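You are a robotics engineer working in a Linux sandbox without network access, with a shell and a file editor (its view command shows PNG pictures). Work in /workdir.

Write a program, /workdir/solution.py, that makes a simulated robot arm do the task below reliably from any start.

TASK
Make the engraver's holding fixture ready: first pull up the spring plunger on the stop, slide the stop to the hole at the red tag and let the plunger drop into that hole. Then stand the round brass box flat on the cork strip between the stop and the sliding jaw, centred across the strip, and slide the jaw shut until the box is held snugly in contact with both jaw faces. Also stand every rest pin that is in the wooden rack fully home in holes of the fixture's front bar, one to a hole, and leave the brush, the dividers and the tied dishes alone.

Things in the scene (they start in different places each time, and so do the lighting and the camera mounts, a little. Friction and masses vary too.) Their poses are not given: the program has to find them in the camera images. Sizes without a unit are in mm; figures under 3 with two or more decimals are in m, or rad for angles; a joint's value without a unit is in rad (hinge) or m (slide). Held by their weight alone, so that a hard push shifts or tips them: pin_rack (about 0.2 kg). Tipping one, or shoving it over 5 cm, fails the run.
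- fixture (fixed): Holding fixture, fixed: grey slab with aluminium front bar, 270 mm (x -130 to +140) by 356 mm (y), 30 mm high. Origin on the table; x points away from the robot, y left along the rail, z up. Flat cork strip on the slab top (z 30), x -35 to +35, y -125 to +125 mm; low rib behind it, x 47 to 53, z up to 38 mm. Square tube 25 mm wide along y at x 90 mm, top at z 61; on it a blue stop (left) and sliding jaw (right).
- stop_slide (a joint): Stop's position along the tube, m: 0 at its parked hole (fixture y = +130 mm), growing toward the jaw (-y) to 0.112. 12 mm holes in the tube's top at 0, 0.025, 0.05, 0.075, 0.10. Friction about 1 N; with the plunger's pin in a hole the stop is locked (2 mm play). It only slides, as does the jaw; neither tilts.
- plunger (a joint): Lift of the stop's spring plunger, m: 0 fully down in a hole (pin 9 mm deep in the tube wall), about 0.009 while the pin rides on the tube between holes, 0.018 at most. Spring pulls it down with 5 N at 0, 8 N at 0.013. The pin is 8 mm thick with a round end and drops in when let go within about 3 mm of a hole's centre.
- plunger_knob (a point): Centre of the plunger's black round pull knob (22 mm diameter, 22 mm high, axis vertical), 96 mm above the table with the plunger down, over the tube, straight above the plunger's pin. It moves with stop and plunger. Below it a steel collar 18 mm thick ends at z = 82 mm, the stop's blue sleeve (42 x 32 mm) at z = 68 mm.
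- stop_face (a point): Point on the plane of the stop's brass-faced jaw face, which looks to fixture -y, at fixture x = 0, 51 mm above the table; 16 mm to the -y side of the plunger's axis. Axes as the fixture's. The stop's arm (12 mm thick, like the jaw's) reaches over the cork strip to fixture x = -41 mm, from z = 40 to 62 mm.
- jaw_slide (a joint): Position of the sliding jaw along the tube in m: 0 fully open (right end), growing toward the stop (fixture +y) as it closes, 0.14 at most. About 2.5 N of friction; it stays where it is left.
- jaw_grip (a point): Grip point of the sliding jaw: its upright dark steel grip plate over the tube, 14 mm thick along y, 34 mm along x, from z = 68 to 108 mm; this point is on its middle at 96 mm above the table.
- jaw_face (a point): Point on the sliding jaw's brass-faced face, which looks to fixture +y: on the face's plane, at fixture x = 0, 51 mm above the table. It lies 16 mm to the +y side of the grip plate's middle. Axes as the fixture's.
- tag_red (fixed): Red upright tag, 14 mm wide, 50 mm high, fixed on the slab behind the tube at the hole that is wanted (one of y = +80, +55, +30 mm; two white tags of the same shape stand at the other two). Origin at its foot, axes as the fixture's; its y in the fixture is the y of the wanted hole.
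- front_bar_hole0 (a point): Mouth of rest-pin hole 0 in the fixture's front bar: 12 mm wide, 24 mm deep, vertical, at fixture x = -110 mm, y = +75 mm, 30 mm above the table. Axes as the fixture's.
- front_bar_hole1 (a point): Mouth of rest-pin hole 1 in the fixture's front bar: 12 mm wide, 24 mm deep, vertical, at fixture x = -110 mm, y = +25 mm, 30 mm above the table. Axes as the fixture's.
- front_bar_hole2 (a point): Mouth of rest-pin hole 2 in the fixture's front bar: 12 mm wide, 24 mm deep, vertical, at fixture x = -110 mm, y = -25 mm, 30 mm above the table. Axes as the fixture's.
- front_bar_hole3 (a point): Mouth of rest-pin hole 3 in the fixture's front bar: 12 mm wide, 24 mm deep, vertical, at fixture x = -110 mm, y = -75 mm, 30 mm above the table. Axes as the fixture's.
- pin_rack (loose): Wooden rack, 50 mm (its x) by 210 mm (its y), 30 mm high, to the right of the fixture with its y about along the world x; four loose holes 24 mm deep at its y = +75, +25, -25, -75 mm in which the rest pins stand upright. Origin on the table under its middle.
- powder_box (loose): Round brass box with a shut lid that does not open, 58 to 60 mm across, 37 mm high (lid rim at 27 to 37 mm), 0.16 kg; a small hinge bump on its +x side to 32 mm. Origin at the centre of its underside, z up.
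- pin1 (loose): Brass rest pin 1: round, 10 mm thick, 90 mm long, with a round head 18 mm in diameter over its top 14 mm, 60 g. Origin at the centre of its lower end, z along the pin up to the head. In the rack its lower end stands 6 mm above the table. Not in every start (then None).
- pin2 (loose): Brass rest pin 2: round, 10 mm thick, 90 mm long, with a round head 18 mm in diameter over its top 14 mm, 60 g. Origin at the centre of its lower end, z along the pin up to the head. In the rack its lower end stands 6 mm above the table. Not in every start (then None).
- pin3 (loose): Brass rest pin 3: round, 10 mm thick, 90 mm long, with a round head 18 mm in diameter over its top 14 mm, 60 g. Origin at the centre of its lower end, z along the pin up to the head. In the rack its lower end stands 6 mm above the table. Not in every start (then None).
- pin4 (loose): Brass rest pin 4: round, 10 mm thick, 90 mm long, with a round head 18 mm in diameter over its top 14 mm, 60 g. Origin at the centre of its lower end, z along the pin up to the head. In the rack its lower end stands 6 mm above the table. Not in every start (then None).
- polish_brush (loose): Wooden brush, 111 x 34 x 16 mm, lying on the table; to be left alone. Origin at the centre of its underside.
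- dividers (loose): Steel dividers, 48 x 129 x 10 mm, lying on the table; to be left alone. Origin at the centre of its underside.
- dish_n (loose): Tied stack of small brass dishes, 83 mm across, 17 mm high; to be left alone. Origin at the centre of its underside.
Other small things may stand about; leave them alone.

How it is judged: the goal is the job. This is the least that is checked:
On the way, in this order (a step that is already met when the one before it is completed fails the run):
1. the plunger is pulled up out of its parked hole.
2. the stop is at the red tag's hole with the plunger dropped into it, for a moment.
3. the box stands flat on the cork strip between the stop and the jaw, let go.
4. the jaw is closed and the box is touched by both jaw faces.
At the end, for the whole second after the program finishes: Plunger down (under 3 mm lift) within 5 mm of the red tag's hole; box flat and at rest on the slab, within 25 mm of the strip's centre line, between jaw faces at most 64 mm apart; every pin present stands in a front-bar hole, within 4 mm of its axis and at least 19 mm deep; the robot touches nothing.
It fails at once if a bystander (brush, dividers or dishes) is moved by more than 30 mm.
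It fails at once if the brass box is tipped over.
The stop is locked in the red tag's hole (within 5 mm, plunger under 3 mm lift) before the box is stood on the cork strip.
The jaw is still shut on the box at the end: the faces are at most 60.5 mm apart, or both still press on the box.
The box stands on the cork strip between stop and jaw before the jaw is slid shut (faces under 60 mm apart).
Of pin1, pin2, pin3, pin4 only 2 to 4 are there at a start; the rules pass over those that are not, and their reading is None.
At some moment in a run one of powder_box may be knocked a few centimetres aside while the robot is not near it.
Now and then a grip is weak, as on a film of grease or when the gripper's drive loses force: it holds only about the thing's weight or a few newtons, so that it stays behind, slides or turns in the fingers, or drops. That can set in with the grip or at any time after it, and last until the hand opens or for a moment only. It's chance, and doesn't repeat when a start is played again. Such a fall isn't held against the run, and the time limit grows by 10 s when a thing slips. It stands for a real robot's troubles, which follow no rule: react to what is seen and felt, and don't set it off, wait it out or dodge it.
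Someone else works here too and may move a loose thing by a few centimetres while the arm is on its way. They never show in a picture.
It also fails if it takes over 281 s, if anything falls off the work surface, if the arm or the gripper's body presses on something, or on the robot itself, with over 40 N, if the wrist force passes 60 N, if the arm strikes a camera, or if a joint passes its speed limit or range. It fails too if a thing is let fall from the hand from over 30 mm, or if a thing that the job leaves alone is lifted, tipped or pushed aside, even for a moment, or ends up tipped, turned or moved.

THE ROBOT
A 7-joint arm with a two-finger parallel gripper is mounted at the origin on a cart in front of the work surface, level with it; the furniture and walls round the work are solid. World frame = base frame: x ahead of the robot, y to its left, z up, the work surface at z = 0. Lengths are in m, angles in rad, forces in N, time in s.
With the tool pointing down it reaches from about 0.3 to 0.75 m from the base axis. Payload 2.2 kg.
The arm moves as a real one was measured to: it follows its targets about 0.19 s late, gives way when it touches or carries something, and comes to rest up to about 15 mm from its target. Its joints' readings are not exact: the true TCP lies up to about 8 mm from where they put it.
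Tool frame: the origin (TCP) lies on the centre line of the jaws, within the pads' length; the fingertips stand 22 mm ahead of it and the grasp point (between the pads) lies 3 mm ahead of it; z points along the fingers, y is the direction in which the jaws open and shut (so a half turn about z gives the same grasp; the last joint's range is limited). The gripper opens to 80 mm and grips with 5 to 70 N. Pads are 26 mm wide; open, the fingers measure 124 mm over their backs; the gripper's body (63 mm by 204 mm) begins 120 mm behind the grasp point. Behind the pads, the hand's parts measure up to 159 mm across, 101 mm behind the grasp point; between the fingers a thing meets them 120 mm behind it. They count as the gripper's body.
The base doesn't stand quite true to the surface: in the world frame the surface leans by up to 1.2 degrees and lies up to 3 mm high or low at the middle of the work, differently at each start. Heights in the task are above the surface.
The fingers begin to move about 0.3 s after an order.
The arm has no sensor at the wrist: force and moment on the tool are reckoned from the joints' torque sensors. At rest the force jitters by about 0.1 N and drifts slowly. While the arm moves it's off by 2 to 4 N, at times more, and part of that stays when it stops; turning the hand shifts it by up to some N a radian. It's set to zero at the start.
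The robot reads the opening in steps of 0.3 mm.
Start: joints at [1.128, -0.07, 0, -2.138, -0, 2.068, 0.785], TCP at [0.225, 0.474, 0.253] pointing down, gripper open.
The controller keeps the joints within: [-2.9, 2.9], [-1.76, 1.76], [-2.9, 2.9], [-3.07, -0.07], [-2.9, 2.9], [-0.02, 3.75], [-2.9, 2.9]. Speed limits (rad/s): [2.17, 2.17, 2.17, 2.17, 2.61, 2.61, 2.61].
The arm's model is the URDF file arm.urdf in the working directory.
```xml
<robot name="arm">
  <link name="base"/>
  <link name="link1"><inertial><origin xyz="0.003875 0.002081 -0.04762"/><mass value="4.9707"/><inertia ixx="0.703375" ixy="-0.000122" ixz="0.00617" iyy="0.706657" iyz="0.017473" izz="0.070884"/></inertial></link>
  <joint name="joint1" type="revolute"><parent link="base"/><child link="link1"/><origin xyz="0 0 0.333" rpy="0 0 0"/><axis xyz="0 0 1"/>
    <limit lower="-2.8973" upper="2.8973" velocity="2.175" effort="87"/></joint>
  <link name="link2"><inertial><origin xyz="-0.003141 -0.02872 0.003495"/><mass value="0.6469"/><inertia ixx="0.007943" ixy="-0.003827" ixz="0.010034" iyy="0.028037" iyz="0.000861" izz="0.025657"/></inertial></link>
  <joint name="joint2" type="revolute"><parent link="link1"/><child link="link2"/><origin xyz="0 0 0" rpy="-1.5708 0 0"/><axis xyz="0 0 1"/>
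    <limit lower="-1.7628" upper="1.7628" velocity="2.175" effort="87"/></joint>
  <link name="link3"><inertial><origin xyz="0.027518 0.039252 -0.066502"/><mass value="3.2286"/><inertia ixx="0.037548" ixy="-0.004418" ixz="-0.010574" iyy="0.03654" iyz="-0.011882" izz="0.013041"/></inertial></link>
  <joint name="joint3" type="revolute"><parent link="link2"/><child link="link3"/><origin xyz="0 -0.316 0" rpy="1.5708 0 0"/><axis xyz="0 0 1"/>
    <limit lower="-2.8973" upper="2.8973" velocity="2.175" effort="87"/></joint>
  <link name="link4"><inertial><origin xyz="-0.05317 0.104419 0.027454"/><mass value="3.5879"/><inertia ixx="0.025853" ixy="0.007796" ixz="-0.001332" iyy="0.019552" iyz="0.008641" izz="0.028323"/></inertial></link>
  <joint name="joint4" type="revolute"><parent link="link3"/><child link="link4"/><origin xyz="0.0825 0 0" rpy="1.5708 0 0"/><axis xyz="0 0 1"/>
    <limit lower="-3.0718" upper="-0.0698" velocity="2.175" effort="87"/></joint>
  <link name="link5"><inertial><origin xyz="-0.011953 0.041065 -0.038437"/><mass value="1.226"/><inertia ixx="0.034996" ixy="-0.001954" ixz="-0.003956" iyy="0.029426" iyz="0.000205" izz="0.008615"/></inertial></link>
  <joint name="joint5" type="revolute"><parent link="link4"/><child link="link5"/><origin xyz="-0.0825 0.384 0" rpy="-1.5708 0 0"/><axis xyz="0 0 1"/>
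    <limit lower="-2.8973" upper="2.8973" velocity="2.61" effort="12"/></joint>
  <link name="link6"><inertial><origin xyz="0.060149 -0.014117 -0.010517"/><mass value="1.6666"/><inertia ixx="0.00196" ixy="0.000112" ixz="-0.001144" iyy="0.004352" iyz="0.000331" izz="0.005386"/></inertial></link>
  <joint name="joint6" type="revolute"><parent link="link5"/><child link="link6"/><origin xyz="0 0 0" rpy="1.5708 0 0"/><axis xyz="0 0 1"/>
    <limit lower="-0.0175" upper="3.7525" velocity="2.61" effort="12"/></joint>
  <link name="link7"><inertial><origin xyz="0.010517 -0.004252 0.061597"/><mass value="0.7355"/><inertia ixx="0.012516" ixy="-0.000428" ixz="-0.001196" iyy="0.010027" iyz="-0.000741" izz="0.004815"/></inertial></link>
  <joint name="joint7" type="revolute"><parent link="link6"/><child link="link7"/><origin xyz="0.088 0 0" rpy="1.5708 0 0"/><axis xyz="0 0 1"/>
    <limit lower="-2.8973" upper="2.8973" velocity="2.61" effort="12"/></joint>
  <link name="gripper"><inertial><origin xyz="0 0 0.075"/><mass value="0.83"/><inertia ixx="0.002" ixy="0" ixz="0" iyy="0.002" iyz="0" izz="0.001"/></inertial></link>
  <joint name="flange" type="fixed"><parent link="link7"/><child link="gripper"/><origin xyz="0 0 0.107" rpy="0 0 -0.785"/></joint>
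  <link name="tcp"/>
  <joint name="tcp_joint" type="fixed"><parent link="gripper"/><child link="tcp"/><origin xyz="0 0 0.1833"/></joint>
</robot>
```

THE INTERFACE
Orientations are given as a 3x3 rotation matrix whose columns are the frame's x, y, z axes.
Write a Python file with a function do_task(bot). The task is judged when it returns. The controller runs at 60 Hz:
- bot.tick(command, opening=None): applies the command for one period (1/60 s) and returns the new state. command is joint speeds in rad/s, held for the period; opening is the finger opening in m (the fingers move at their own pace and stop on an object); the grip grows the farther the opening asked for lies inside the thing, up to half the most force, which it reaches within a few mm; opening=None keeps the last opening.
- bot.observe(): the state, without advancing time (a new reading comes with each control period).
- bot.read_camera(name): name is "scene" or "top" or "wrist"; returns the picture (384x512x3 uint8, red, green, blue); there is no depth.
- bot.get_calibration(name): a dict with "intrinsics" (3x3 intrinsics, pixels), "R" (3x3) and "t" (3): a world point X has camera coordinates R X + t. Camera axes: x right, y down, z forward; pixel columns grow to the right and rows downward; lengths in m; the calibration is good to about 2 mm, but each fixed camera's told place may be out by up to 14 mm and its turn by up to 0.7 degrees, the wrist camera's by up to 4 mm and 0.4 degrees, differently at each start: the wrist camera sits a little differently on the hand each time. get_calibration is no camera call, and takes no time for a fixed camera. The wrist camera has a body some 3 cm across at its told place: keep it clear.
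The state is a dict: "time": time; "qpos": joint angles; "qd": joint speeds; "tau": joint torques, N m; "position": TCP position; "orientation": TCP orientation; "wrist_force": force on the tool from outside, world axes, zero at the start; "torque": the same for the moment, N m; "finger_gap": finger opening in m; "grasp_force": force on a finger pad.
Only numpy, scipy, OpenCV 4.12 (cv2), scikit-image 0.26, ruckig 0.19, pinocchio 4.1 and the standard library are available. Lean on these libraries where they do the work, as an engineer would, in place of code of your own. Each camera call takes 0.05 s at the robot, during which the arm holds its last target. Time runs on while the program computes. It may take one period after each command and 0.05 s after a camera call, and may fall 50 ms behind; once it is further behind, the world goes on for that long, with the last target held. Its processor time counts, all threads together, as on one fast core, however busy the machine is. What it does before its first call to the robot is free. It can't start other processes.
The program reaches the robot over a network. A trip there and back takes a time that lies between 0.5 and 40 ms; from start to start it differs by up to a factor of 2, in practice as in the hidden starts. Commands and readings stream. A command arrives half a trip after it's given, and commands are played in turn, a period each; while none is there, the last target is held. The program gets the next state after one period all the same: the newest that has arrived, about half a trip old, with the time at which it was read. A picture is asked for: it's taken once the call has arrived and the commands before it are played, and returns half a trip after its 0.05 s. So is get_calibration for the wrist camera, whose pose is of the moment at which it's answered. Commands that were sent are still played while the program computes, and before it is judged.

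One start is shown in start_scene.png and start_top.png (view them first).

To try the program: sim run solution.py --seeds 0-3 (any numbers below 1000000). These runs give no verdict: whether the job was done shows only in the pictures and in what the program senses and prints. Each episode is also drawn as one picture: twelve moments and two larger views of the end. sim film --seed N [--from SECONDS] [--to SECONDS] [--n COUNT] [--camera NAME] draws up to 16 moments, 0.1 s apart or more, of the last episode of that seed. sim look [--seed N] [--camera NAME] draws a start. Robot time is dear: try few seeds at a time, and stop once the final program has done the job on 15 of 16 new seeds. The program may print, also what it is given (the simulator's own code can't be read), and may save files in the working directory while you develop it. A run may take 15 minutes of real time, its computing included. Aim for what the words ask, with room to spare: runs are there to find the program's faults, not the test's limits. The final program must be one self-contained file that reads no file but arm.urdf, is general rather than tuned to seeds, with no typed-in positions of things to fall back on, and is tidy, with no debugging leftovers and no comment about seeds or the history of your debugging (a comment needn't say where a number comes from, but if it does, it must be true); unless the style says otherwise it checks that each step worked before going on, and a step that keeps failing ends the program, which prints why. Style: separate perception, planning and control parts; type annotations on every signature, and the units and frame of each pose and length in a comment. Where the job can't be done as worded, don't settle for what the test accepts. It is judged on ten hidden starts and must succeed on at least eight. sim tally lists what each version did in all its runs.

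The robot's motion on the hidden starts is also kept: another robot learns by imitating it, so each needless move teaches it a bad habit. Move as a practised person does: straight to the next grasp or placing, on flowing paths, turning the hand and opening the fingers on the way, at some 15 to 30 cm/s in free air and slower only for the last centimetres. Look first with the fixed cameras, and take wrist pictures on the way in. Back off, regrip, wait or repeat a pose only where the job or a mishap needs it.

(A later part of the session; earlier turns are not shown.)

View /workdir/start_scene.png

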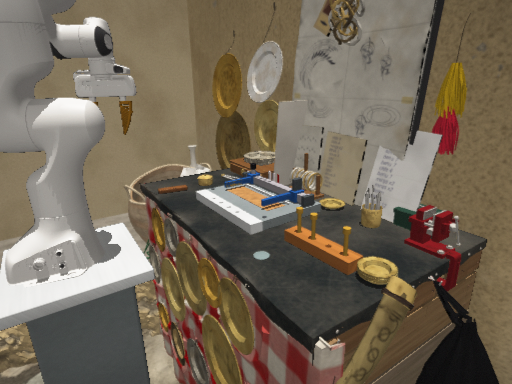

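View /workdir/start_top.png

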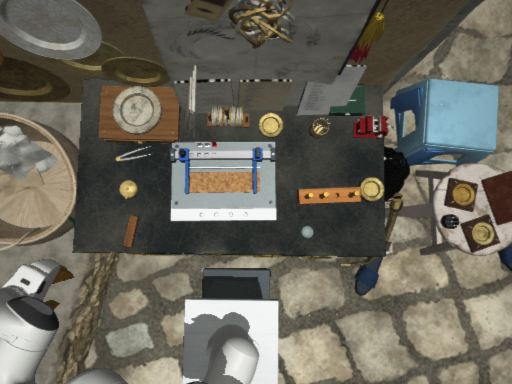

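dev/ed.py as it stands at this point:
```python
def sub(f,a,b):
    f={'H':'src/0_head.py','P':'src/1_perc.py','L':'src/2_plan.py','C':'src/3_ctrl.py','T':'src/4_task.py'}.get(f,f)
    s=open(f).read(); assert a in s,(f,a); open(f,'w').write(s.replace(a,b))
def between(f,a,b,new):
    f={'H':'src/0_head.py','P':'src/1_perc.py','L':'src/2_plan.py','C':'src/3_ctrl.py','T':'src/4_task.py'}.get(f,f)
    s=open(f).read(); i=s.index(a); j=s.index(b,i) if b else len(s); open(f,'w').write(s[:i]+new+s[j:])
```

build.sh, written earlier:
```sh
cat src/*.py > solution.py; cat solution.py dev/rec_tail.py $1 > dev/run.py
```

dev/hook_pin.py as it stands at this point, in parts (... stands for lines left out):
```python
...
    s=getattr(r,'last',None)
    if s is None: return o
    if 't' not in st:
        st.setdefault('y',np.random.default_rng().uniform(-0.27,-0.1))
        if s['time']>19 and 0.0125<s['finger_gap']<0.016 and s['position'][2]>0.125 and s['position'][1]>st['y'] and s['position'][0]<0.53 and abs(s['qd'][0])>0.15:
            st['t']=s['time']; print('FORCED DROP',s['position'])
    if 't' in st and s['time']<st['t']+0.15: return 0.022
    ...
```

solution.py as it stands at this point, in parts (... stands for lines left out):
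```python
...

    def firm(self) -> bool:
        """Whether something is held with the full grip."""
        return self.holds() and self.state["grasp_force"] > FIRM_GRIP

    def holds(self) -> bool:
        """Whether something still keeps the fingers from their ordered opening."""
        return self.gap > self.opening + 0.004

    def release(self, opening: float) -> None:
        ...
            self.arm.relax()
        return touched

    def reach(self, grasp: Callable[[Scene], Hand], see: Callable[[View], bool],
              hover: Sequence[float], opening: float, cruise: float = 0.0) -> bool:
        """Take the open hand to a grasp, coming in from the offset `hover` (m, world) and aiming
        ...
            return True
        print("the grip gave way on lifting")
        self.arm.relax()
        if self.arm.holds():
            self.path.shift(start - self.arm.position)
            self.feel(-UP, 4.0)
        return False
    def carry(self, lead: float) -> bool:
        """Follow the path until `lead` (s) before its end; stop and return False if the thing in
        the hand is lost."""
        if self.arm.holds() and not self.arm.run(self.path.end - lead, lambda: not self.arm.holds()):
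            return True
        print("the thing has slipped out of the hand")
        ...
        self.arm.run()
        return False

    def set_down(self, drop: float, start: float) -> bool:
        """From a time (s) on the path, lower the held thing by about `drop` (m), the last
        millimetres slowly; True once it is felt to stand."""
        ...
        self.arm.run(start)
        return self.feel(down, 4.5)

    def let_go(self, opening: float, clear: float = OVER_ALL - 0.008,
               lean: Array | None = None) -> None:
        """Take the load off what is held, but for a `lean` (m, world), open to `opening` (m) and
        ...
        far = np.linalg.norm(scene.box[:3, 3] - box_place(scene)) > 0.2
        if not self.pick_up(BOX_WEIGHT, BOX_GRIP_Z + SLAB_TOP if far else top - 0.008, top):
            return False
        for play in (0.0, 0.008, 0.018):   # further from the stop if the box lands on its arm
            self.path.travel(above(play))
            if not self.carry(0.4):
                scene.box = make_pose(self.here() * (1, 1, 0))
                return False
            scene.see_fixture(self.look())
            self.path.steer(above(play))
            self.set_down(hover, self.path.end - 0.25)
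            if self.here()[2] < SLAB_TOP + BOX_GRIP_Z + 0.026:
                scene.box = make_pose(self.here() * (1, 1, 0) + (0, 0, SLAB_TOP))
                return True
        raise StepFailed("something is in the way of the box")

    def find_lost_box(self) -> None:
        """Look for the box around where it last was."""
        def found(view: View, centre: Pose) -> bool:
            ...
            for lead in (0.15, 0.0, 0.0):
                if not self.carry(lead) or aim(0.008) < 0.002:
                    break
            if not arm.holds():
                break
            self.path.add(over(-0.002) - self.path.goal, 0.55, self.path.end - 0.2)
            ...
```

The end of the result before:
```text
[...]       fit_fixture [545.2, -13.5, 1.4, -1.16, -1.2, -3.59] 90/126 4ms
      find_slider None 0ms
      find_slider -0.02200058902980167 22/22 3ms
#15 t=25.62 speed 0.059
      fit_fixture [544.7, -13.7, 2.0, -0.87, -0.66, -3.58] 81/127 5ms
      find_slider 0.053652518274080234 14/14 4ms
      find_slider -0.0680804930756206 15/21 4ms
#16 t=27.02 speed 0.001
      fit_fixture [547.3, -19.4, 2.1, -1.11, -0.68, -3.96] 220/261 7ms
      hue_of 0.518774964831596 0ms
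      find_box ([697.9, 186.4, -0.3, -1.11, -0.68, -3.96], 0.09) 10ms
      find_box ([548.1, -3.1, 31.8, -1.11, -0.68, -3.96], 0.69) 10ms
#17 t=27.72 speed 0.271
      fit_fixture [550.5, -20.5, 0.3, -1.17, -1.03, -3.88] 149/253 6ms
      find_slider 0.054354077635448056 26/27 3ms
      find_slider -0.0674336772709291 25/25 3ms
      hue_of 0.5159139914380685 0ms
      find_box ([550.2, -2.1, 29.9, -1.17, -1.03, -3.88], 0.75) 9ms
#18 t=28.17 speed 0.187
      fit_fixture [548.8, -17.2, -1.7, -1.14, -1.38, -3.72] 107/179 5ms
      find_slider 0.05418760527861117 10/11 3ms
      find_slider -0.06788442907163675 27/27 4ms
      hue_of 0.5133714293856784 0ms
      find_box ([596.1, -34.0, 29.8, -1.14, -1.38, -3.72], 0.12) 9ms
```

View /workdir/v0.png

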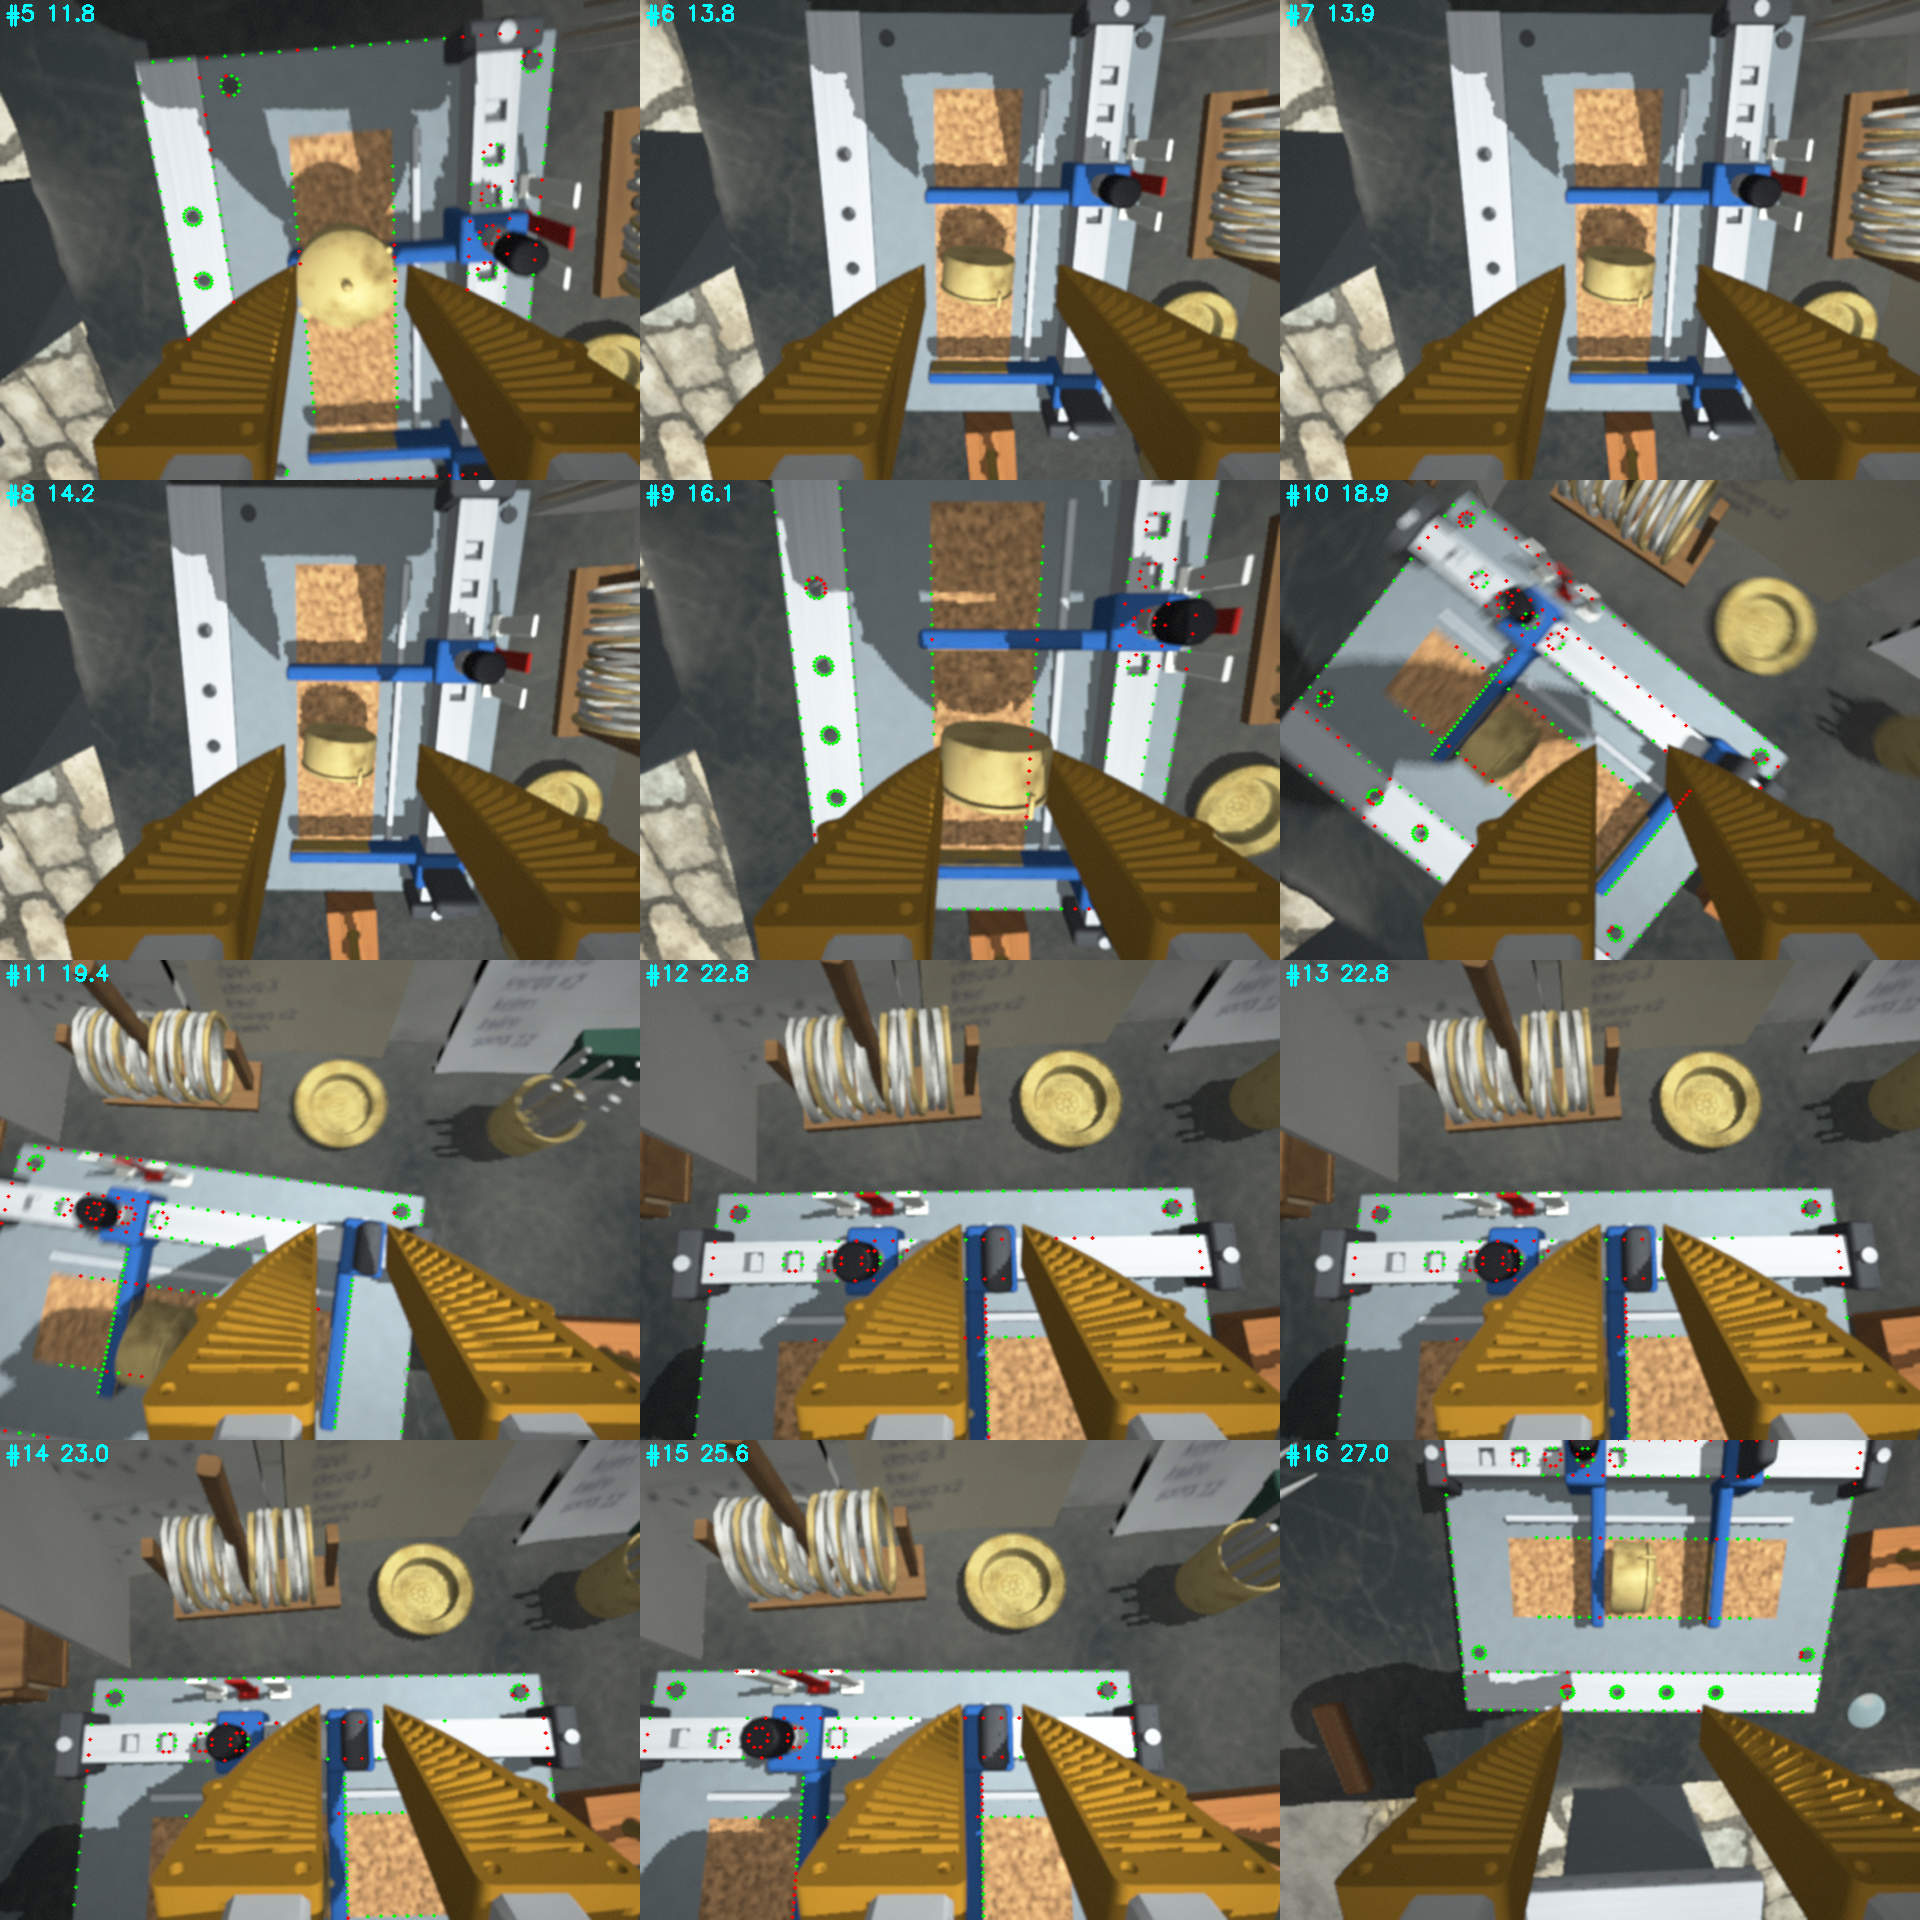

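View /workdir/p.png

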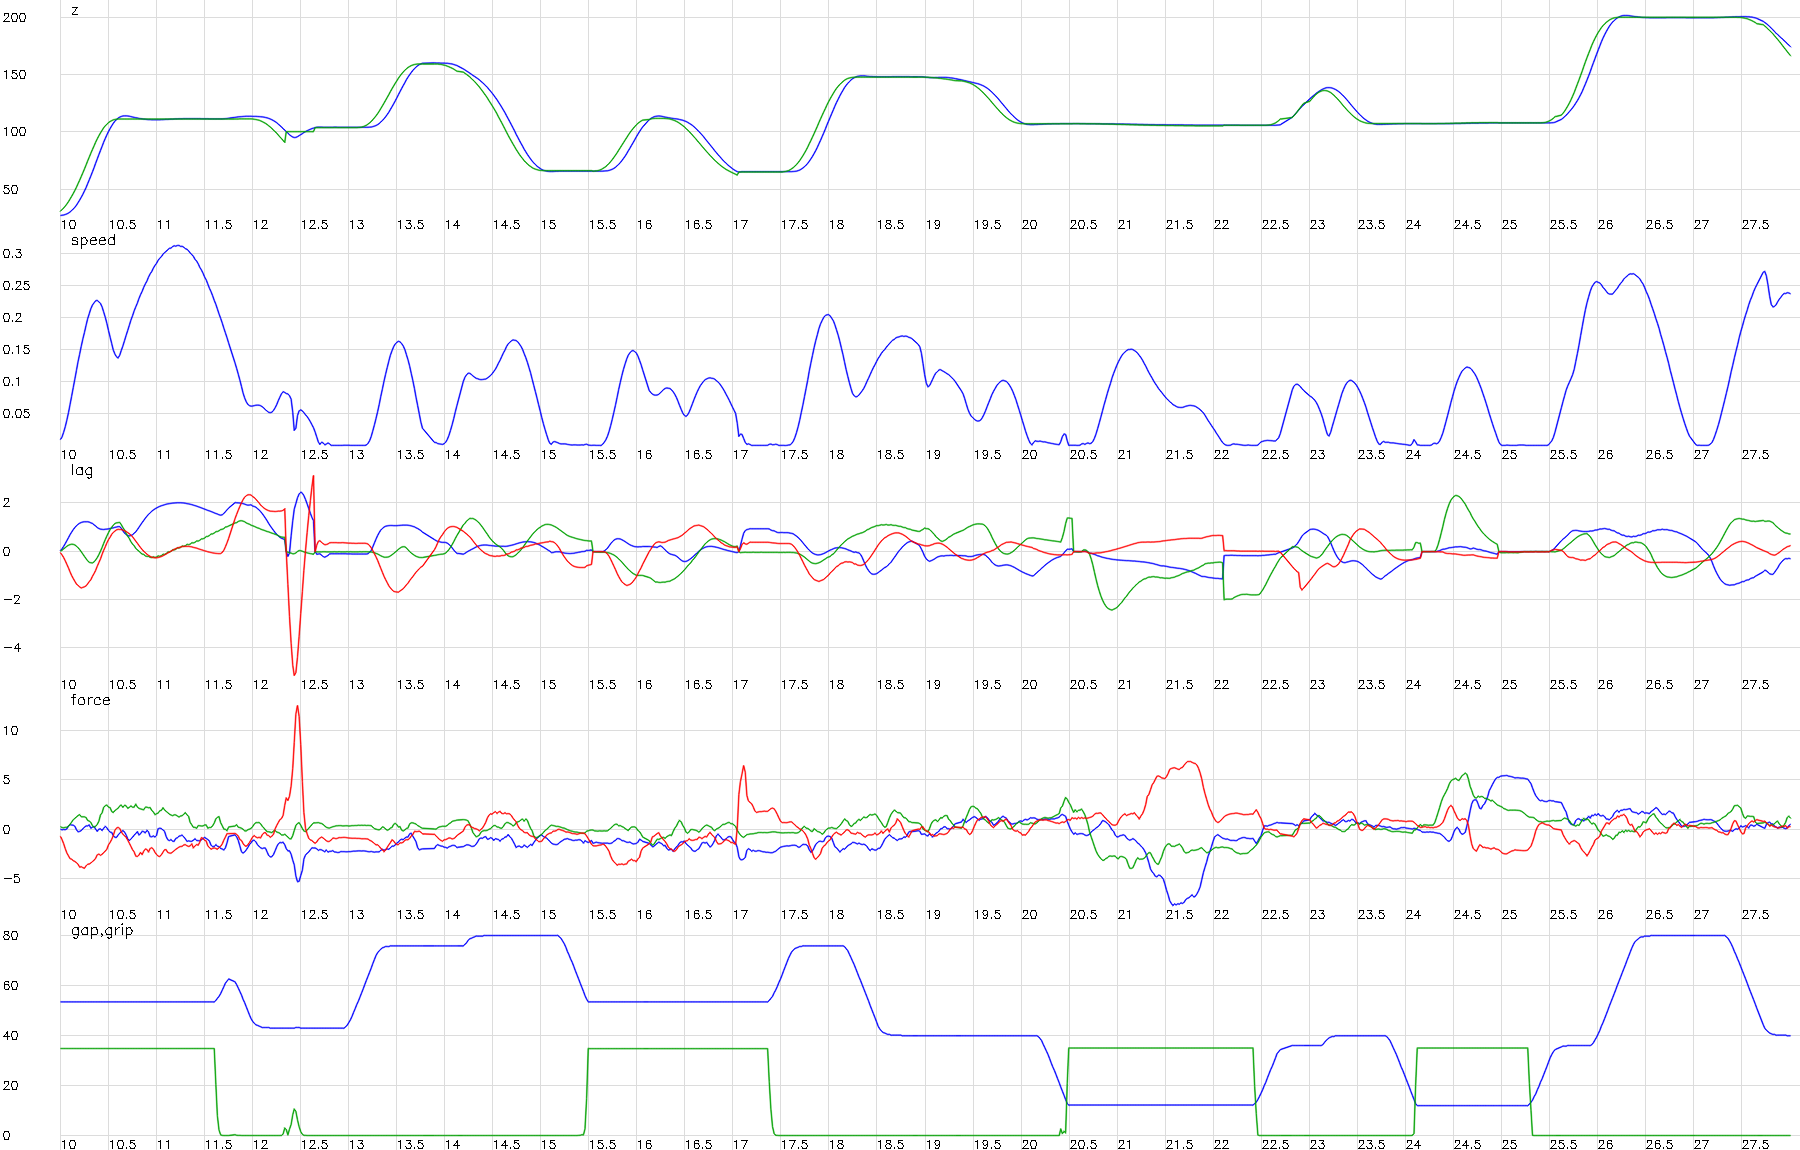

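```bash
cd /workdir && PYTHONPATH=dev:$PYTHONPATH python - <<'E'
from ed import *
between('T','    def feel(','    def reach(','''    def feel(self, direction: Array, limit: float, beyond: float = 0.1,
             stop: Callable[[], bool] = lambda: False) -> bool:
        """Follow the path until `beyond` (s) its end. Halt and return True if `stop` holds first,
        or the tool meets `limit` (N) against its way along `direction` (world)."""
        start = self.arm.force
        halted = self.arm.run(self.path.end + beyond,
                              lambda: (start - self.arm.force) @ direction > limit or stop())
        if halted:
            self.arm.relax()
        return halted

''')
between('T','    def set_down(','    def let_go(','''    def set_down(self, drop: float, start: float) -> None:
        """From a time (s) on the path, lower the held thing by about `drop` (m), the last
        millimetres slowly, until it is felt to stand or has left the hand."""
        down = -self.scene.fixture[:3, 2]
        self.path.shift((drop - 0.005) * down, 0.55 + drop / 0.2, start)
        self.path.shift(0.016 * down, 0.8, self.path.end - 0.4)
        self.arm.run(start)
        self.feel(down, 4.5, stop=self.arm.empty)

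''')
sub('C','''    def holds(self) -> bool:
        """Whether something still keeps the fingers from their ordered opening."""
        return self.gap > self.opening + 0.004''','''    def empty(self) -> bool:
        """Whether nothing keeps the closed fingers from their ordered opening."""
        return self.gap < self.opening + 0.004''')
sub('C','return self.holds() and self.state','return not self.empty() and self.state')
sub('T','        if self.arm.holds():\n','        if not self.arm.empty():\n')
sub('T','if self.arm.holds() and not self.arm.run(self.path.end - lead, lambda: not self.arm.holds()):','if not (self.arm.empty() or self.arm.run(self.path.end - lead, self.arm.empty)):')
sub('T','or not arm.holds() \\','or arm.empty() \\')
sub('T','if not arm.holds():','if arm.empty():')
between('T','        for play in (0.0, 0.008, 0.018):','    def find_lost_box','''        for play in (0.0, 0.008, 0.018):   # further from the stop if the box lands on its arm
            self.path.travel(above(play))
            if self.carry(0.4):
                scene.see_fixture(self.look())
                self.path.steer(above(play))
                self.set_down(hover, self.path.end - 0.25)
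            if arm.empty() or self.here()[2] < SLAB_TOP + BOX_GRIP_Z + 0.026:
                scene.box = make_pose(self.here() * (1, 1, 0) + (0, 0, SLAB_TOP))
                return not arm.empty()
        raise StepFailed("something is in the way of the box")

''')
E
grep -n "holds()" src/*.py; sed -i "s/uniform(-0.27,-0.1)/uniform(-0.3,-0.2)/; s/ and s\['position'\]\[0\]<0.53//" dev/hook_pin.py; sh dev/build.sh dev/hook_pin.py; sim run dev/run.py --seeds 31-32
```

```text
seed 31: ran (44.84 s, 0.18 s of it while the program computed)
  peaks (forces smoothed over 0.04 s; joint_speed as a share of its limit): {'wrist_N': 11.57, 'joint_speed': 0.58}; upsets: ['powder_box was moved 18 mm at 8.1 s', 'powder_box knocked at 37.8 s']
  printed:
    LOG r23364569
    [22.5] FORCED DROP [ 0.5199 -0.2721  0.1439]
    [23.2] the thing has slipped out of the hand
    [42.3] the last look shows something amiss
    [43.4] done: stop locked, box clamped, 3 pins in the front bar
seed 32: ran (55.13 s, 0.17 s of it while the program computed)
  peaks (forces smoothed over 0.04 s; joint_speed as a share of its limit): {'wrist_N': 11.25, 'joint_speed': 0.55}; upsets: ['powder_box knocked at 25.1 s']
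  printed:
    LOG r23364631
    [9.5] the grip gave way on lifting
    [11.0] the box is not on the cork yet
    [53.7] done: stop locked, box clamped, 4 pins in the front bar
seed 31 drawn, picture: /workdir/pics/film_12_31.png
seed 32 drawn, picture: /workdir/pics/film_12_32.png
2 run
```

View /workdir/pics/film_12_31.png

```bash
cd /workdir && python dev/replay.py r23364569 21 46 | awk '/^#/{split($2,a,"=");t=a[2]} t>21'
```

View /workdir/v0.png

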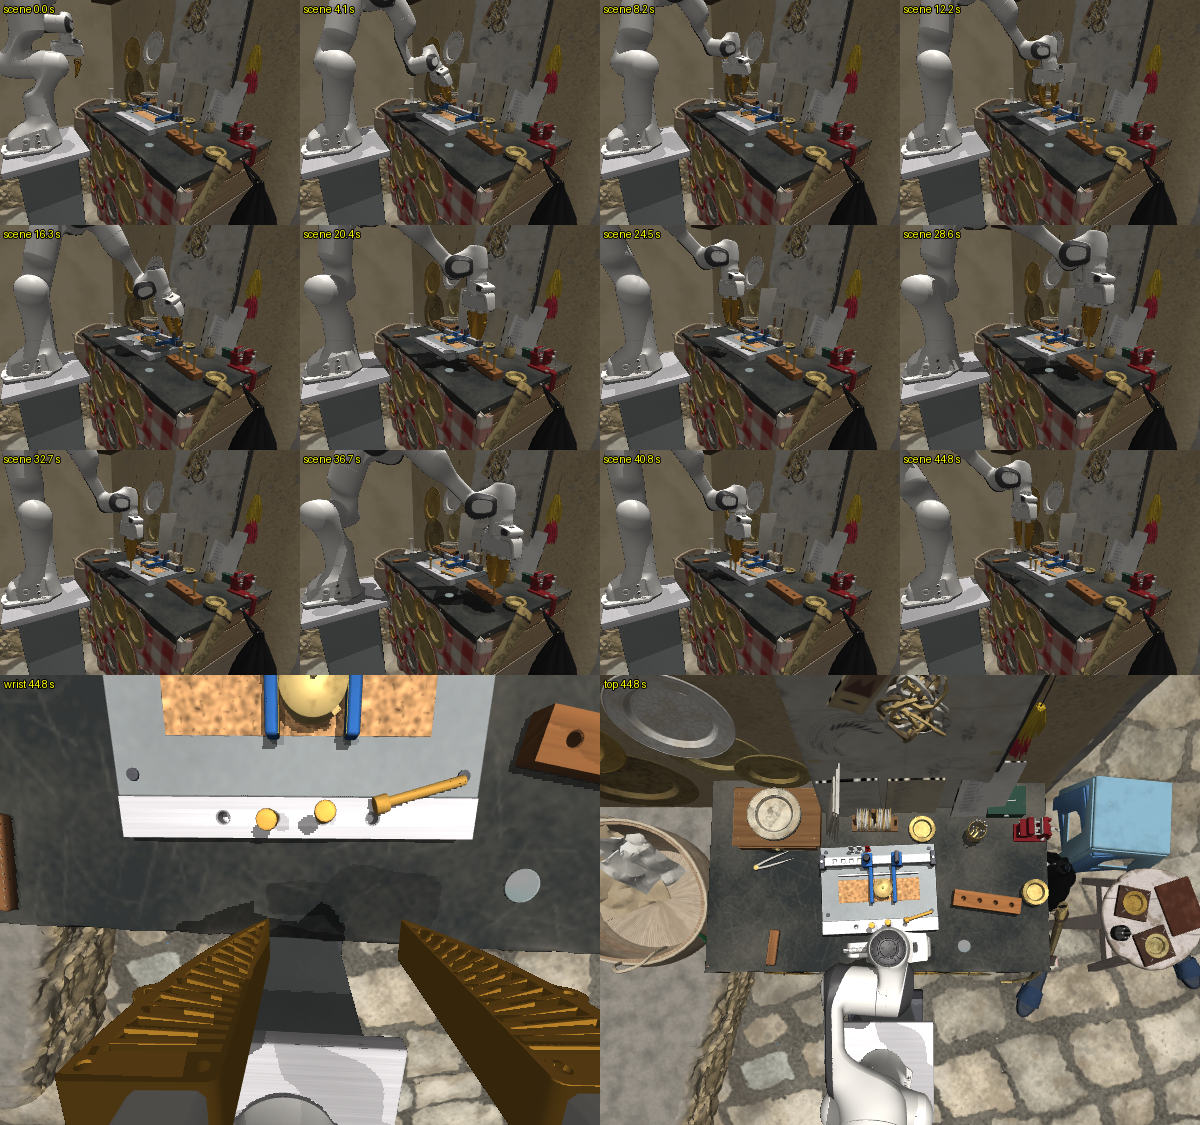

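```text
#11 t=24.88 speed 0.005
      fit_fixture [560.1, 3.0, 3.8, -0.78, -0.59, 3.02] 163/181 10ms
      fit_fixture [560.1, 3.0, 3.8, -0.69, -0.46, 3.02] 164/181 9ms
      fit_rack None 31/31 6ms
      search_rack [515.6, -311.7, 6.2, -0.61, -0.57, -15.33] 23ms
      fit_rack None 29/38 4ms
      fit_fixture [560.1, 3.0, 3.7, -0.67, -0.39, 3.02] 164/181 5ms
      pins_shown [0.     0.     0.     0.7398] 0ms
#12 t=26.28 speed 0.273
      fit_fixture [556.4, -0.5, -1.5, -1.1, -0.85, 3.0] 130/160 6ms
      fit_rack [523.5, -336.8, 3.0, -1.02, -0.94, -7.5] 100/104 3ms
      hue_of 0.4484823646299056 0ms
      pins_shown [0.     0.0295 1.     1.    ] 0ms
      find_head [518.6, -361.1, 99.4, -1.02, -0.94, -7.5] 7ms
#13 t=26.73 speed 0.147
      fit_fixture [554.9, 0.4, -3.7, -1.25, -0.88, 3.0] 88/107 7ms
      fit_rack [522.4, -335.5, 1.7, -1.16, -0.99, -7.41] 98/104 6ms
      hue_of 0.44813980527841696 0ms
      pins_shown [0. 0. 1. 1.] 0ms
      find_head [516.8, -358.8, 98.1, -1.16, -0.99, -7.41] 9ms
#14 t=30.48 speed 0.117
      fit_fixture [561.2, 3.7, 4.3, -0.74, -0.85, 3.03] 183/214 10ms
      fit_held_pin [-1.4, -0.5, -0.9, -179.61, 0.0, 0.67] 24/30 6ms
#15 t=31.17 speed 0.087
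      fit_fixture [561.5, 5.8, 4.4, -0.44, -0.96, 3.12] 141/202 10ms
      fit_held_pin [0.8, -0.1, -3.8, -179.28, 0.0, -1.06] 18/29 6ms
#16 t=31.47 speed 0.015
      fit_fixture [561.4, 6.5, 4.8, -0.35, -0.85, 3.17] 138/196 10ms
      fit_held_pin [-1.1, -0.4, -1.1, -179.61, 0.0, 0.33] 16/29 7ms
#17 t=31.77 speed 0.002
      fit_fixture [561.3, 6.2, 4.9, -0.3, -0.82, 3.12] 141/198 9ms
      fit_held_pin [0.3, -0.3, -3.0, -179.29, 0.0, -0.6] 20/31 6ms
#18 t=35.32 speed 0.242
      fit_fixture [555.3, 0.9, -1.8, -0.88, -1.07, 3.05] 76/94 9ms
      fit_rack [523.1, -335.3, 2.3, -0.78, -1.15, -7.39] 98/104 7ms
      hue_of 0.44798710861551383 0ms
      pins_shown [0.0017 0.     0.0046 1.    ] 0ms
      find_head [511.4, -409.6, 99.2, -0.78, -1.15, -7.39] 10ms
#19 t=35.77 speed 0.102
      fit_fixture [554.2, 0.3, -2.9, -0.96, -1.03, 2.91] 46/55 4ms
      fit_rack [521.5, -335.2, 1.1, -0.87, -1.11, -7.46] 101/104 3ms
      hue_of 0.44945753380787995 0ms
      pins_shown [0.     0.0022 0.     1.    ] 0ms
      find_head [510.0, -407.9, 98.1, -0.87, -1.11, -7.46] 7ms
#20 t=39.51 speed 0.116
      fit_fixture [559.9, 4.3, 2.7, -0.72, -0.84, 3.05] 179/214 6ms
      fit_held_pin [-3.0, -0.0, -10.5, -179.27, 0.0, 5.19] 19/25 4ms
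#21 t=40.19 speed 0.093
      fit_fixture [560.6, 5.1, 3.4, -0.51, -0.91, 3.17] 167/205 6ms
      fit_held_pin [-2.8, 0.0, -11.1, -179.28, 0.0, 5.01] 17/25 4ms
#22 t=42.33 speed 0.004
      fit_fixture [560.6, 4.6, 3.7, -0.55, -0.91, 3.12] 158/207 7ms
      fit_rack None 15/15 3ms
      search_rack [527.4, -305.5, 5.1, -0.47, -0.96, -7.25] 20ms
      fit_rack None 12/27 5ms
      fit_fixture [560.6, 4.6, 3.7, -0.56, -0.91, 3.12] 158/207 6ms
      pins_shown [0. 1. 1. 0.] 0ms
      fit_fixture [560.6, 4.6, 3.7, -0.56, -0.91, 3.12] 158/207 6ms
      find_slider 0.032952528192729334 19/21 3ms
      find_slider -0.0577509465006754 21/21 3ms
      hue_of 0.5241831727011101 0ms
      find_box ([564.4, -6.8, 33.9, -0.56, -0.91, 3.12], 0.85) 10ms
the last look shows something amiss
#23 t=43.26 speed 0.010
      fit_fixture [560.1, 2.4, 4.1, -0.5, -0.75, 2.99] 145/179 6ms
      fit_fixture [560.0, 2.4, 4.0, -0.48, -0.64, 2.98] 146/179 5ms
      fit_rack None 29/29 3ms
      search_rack [520.4, -312.0, 5.1, -0.42, -0.68, -7.4] 20ms
      fit_rack None 22/36 4ms
      fit_fixture [560.0, 2.4, 3.9, -0.47, -0.57, 2.97] 144/179 5ms
      pins_shown [0.     1.     1.     0.7558] 0ms
#24 t=43.42 speed 0.003
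      fit_fixture [560.0, 2.5, 3.9, -0.51, -0.52, 2.99] 145/179 6ms
      fit_rack None 28/28 3ms
      search_rack [520.5, -311.9, 5.3, -0.46, -0.56, -7.39] 20ms
      fit_rack None 26/35 4ms
      fit_fixture [560.0, 2.5, 3.8, -0.53, -0.49, 2.99] 144/179 7ms
      pins_shown [0.    1.    1.    0.755] 0ms
      fit_fixture [560.0, 2.5, 3.8, -0.54, -0.47, 2.99] 145/179 6ms
      find_slider None 6/9 3ms
      find_slider -0.05744298891572602 9/9 3ms
      hue_of 0.5251493446299237 0ms
      find_box ([563.1, -10.0, 34.0, -0.54, -0.47, 2.99], 0.42) 10ms
done: stop locked, box clamped, 3 pins in the front bar
```

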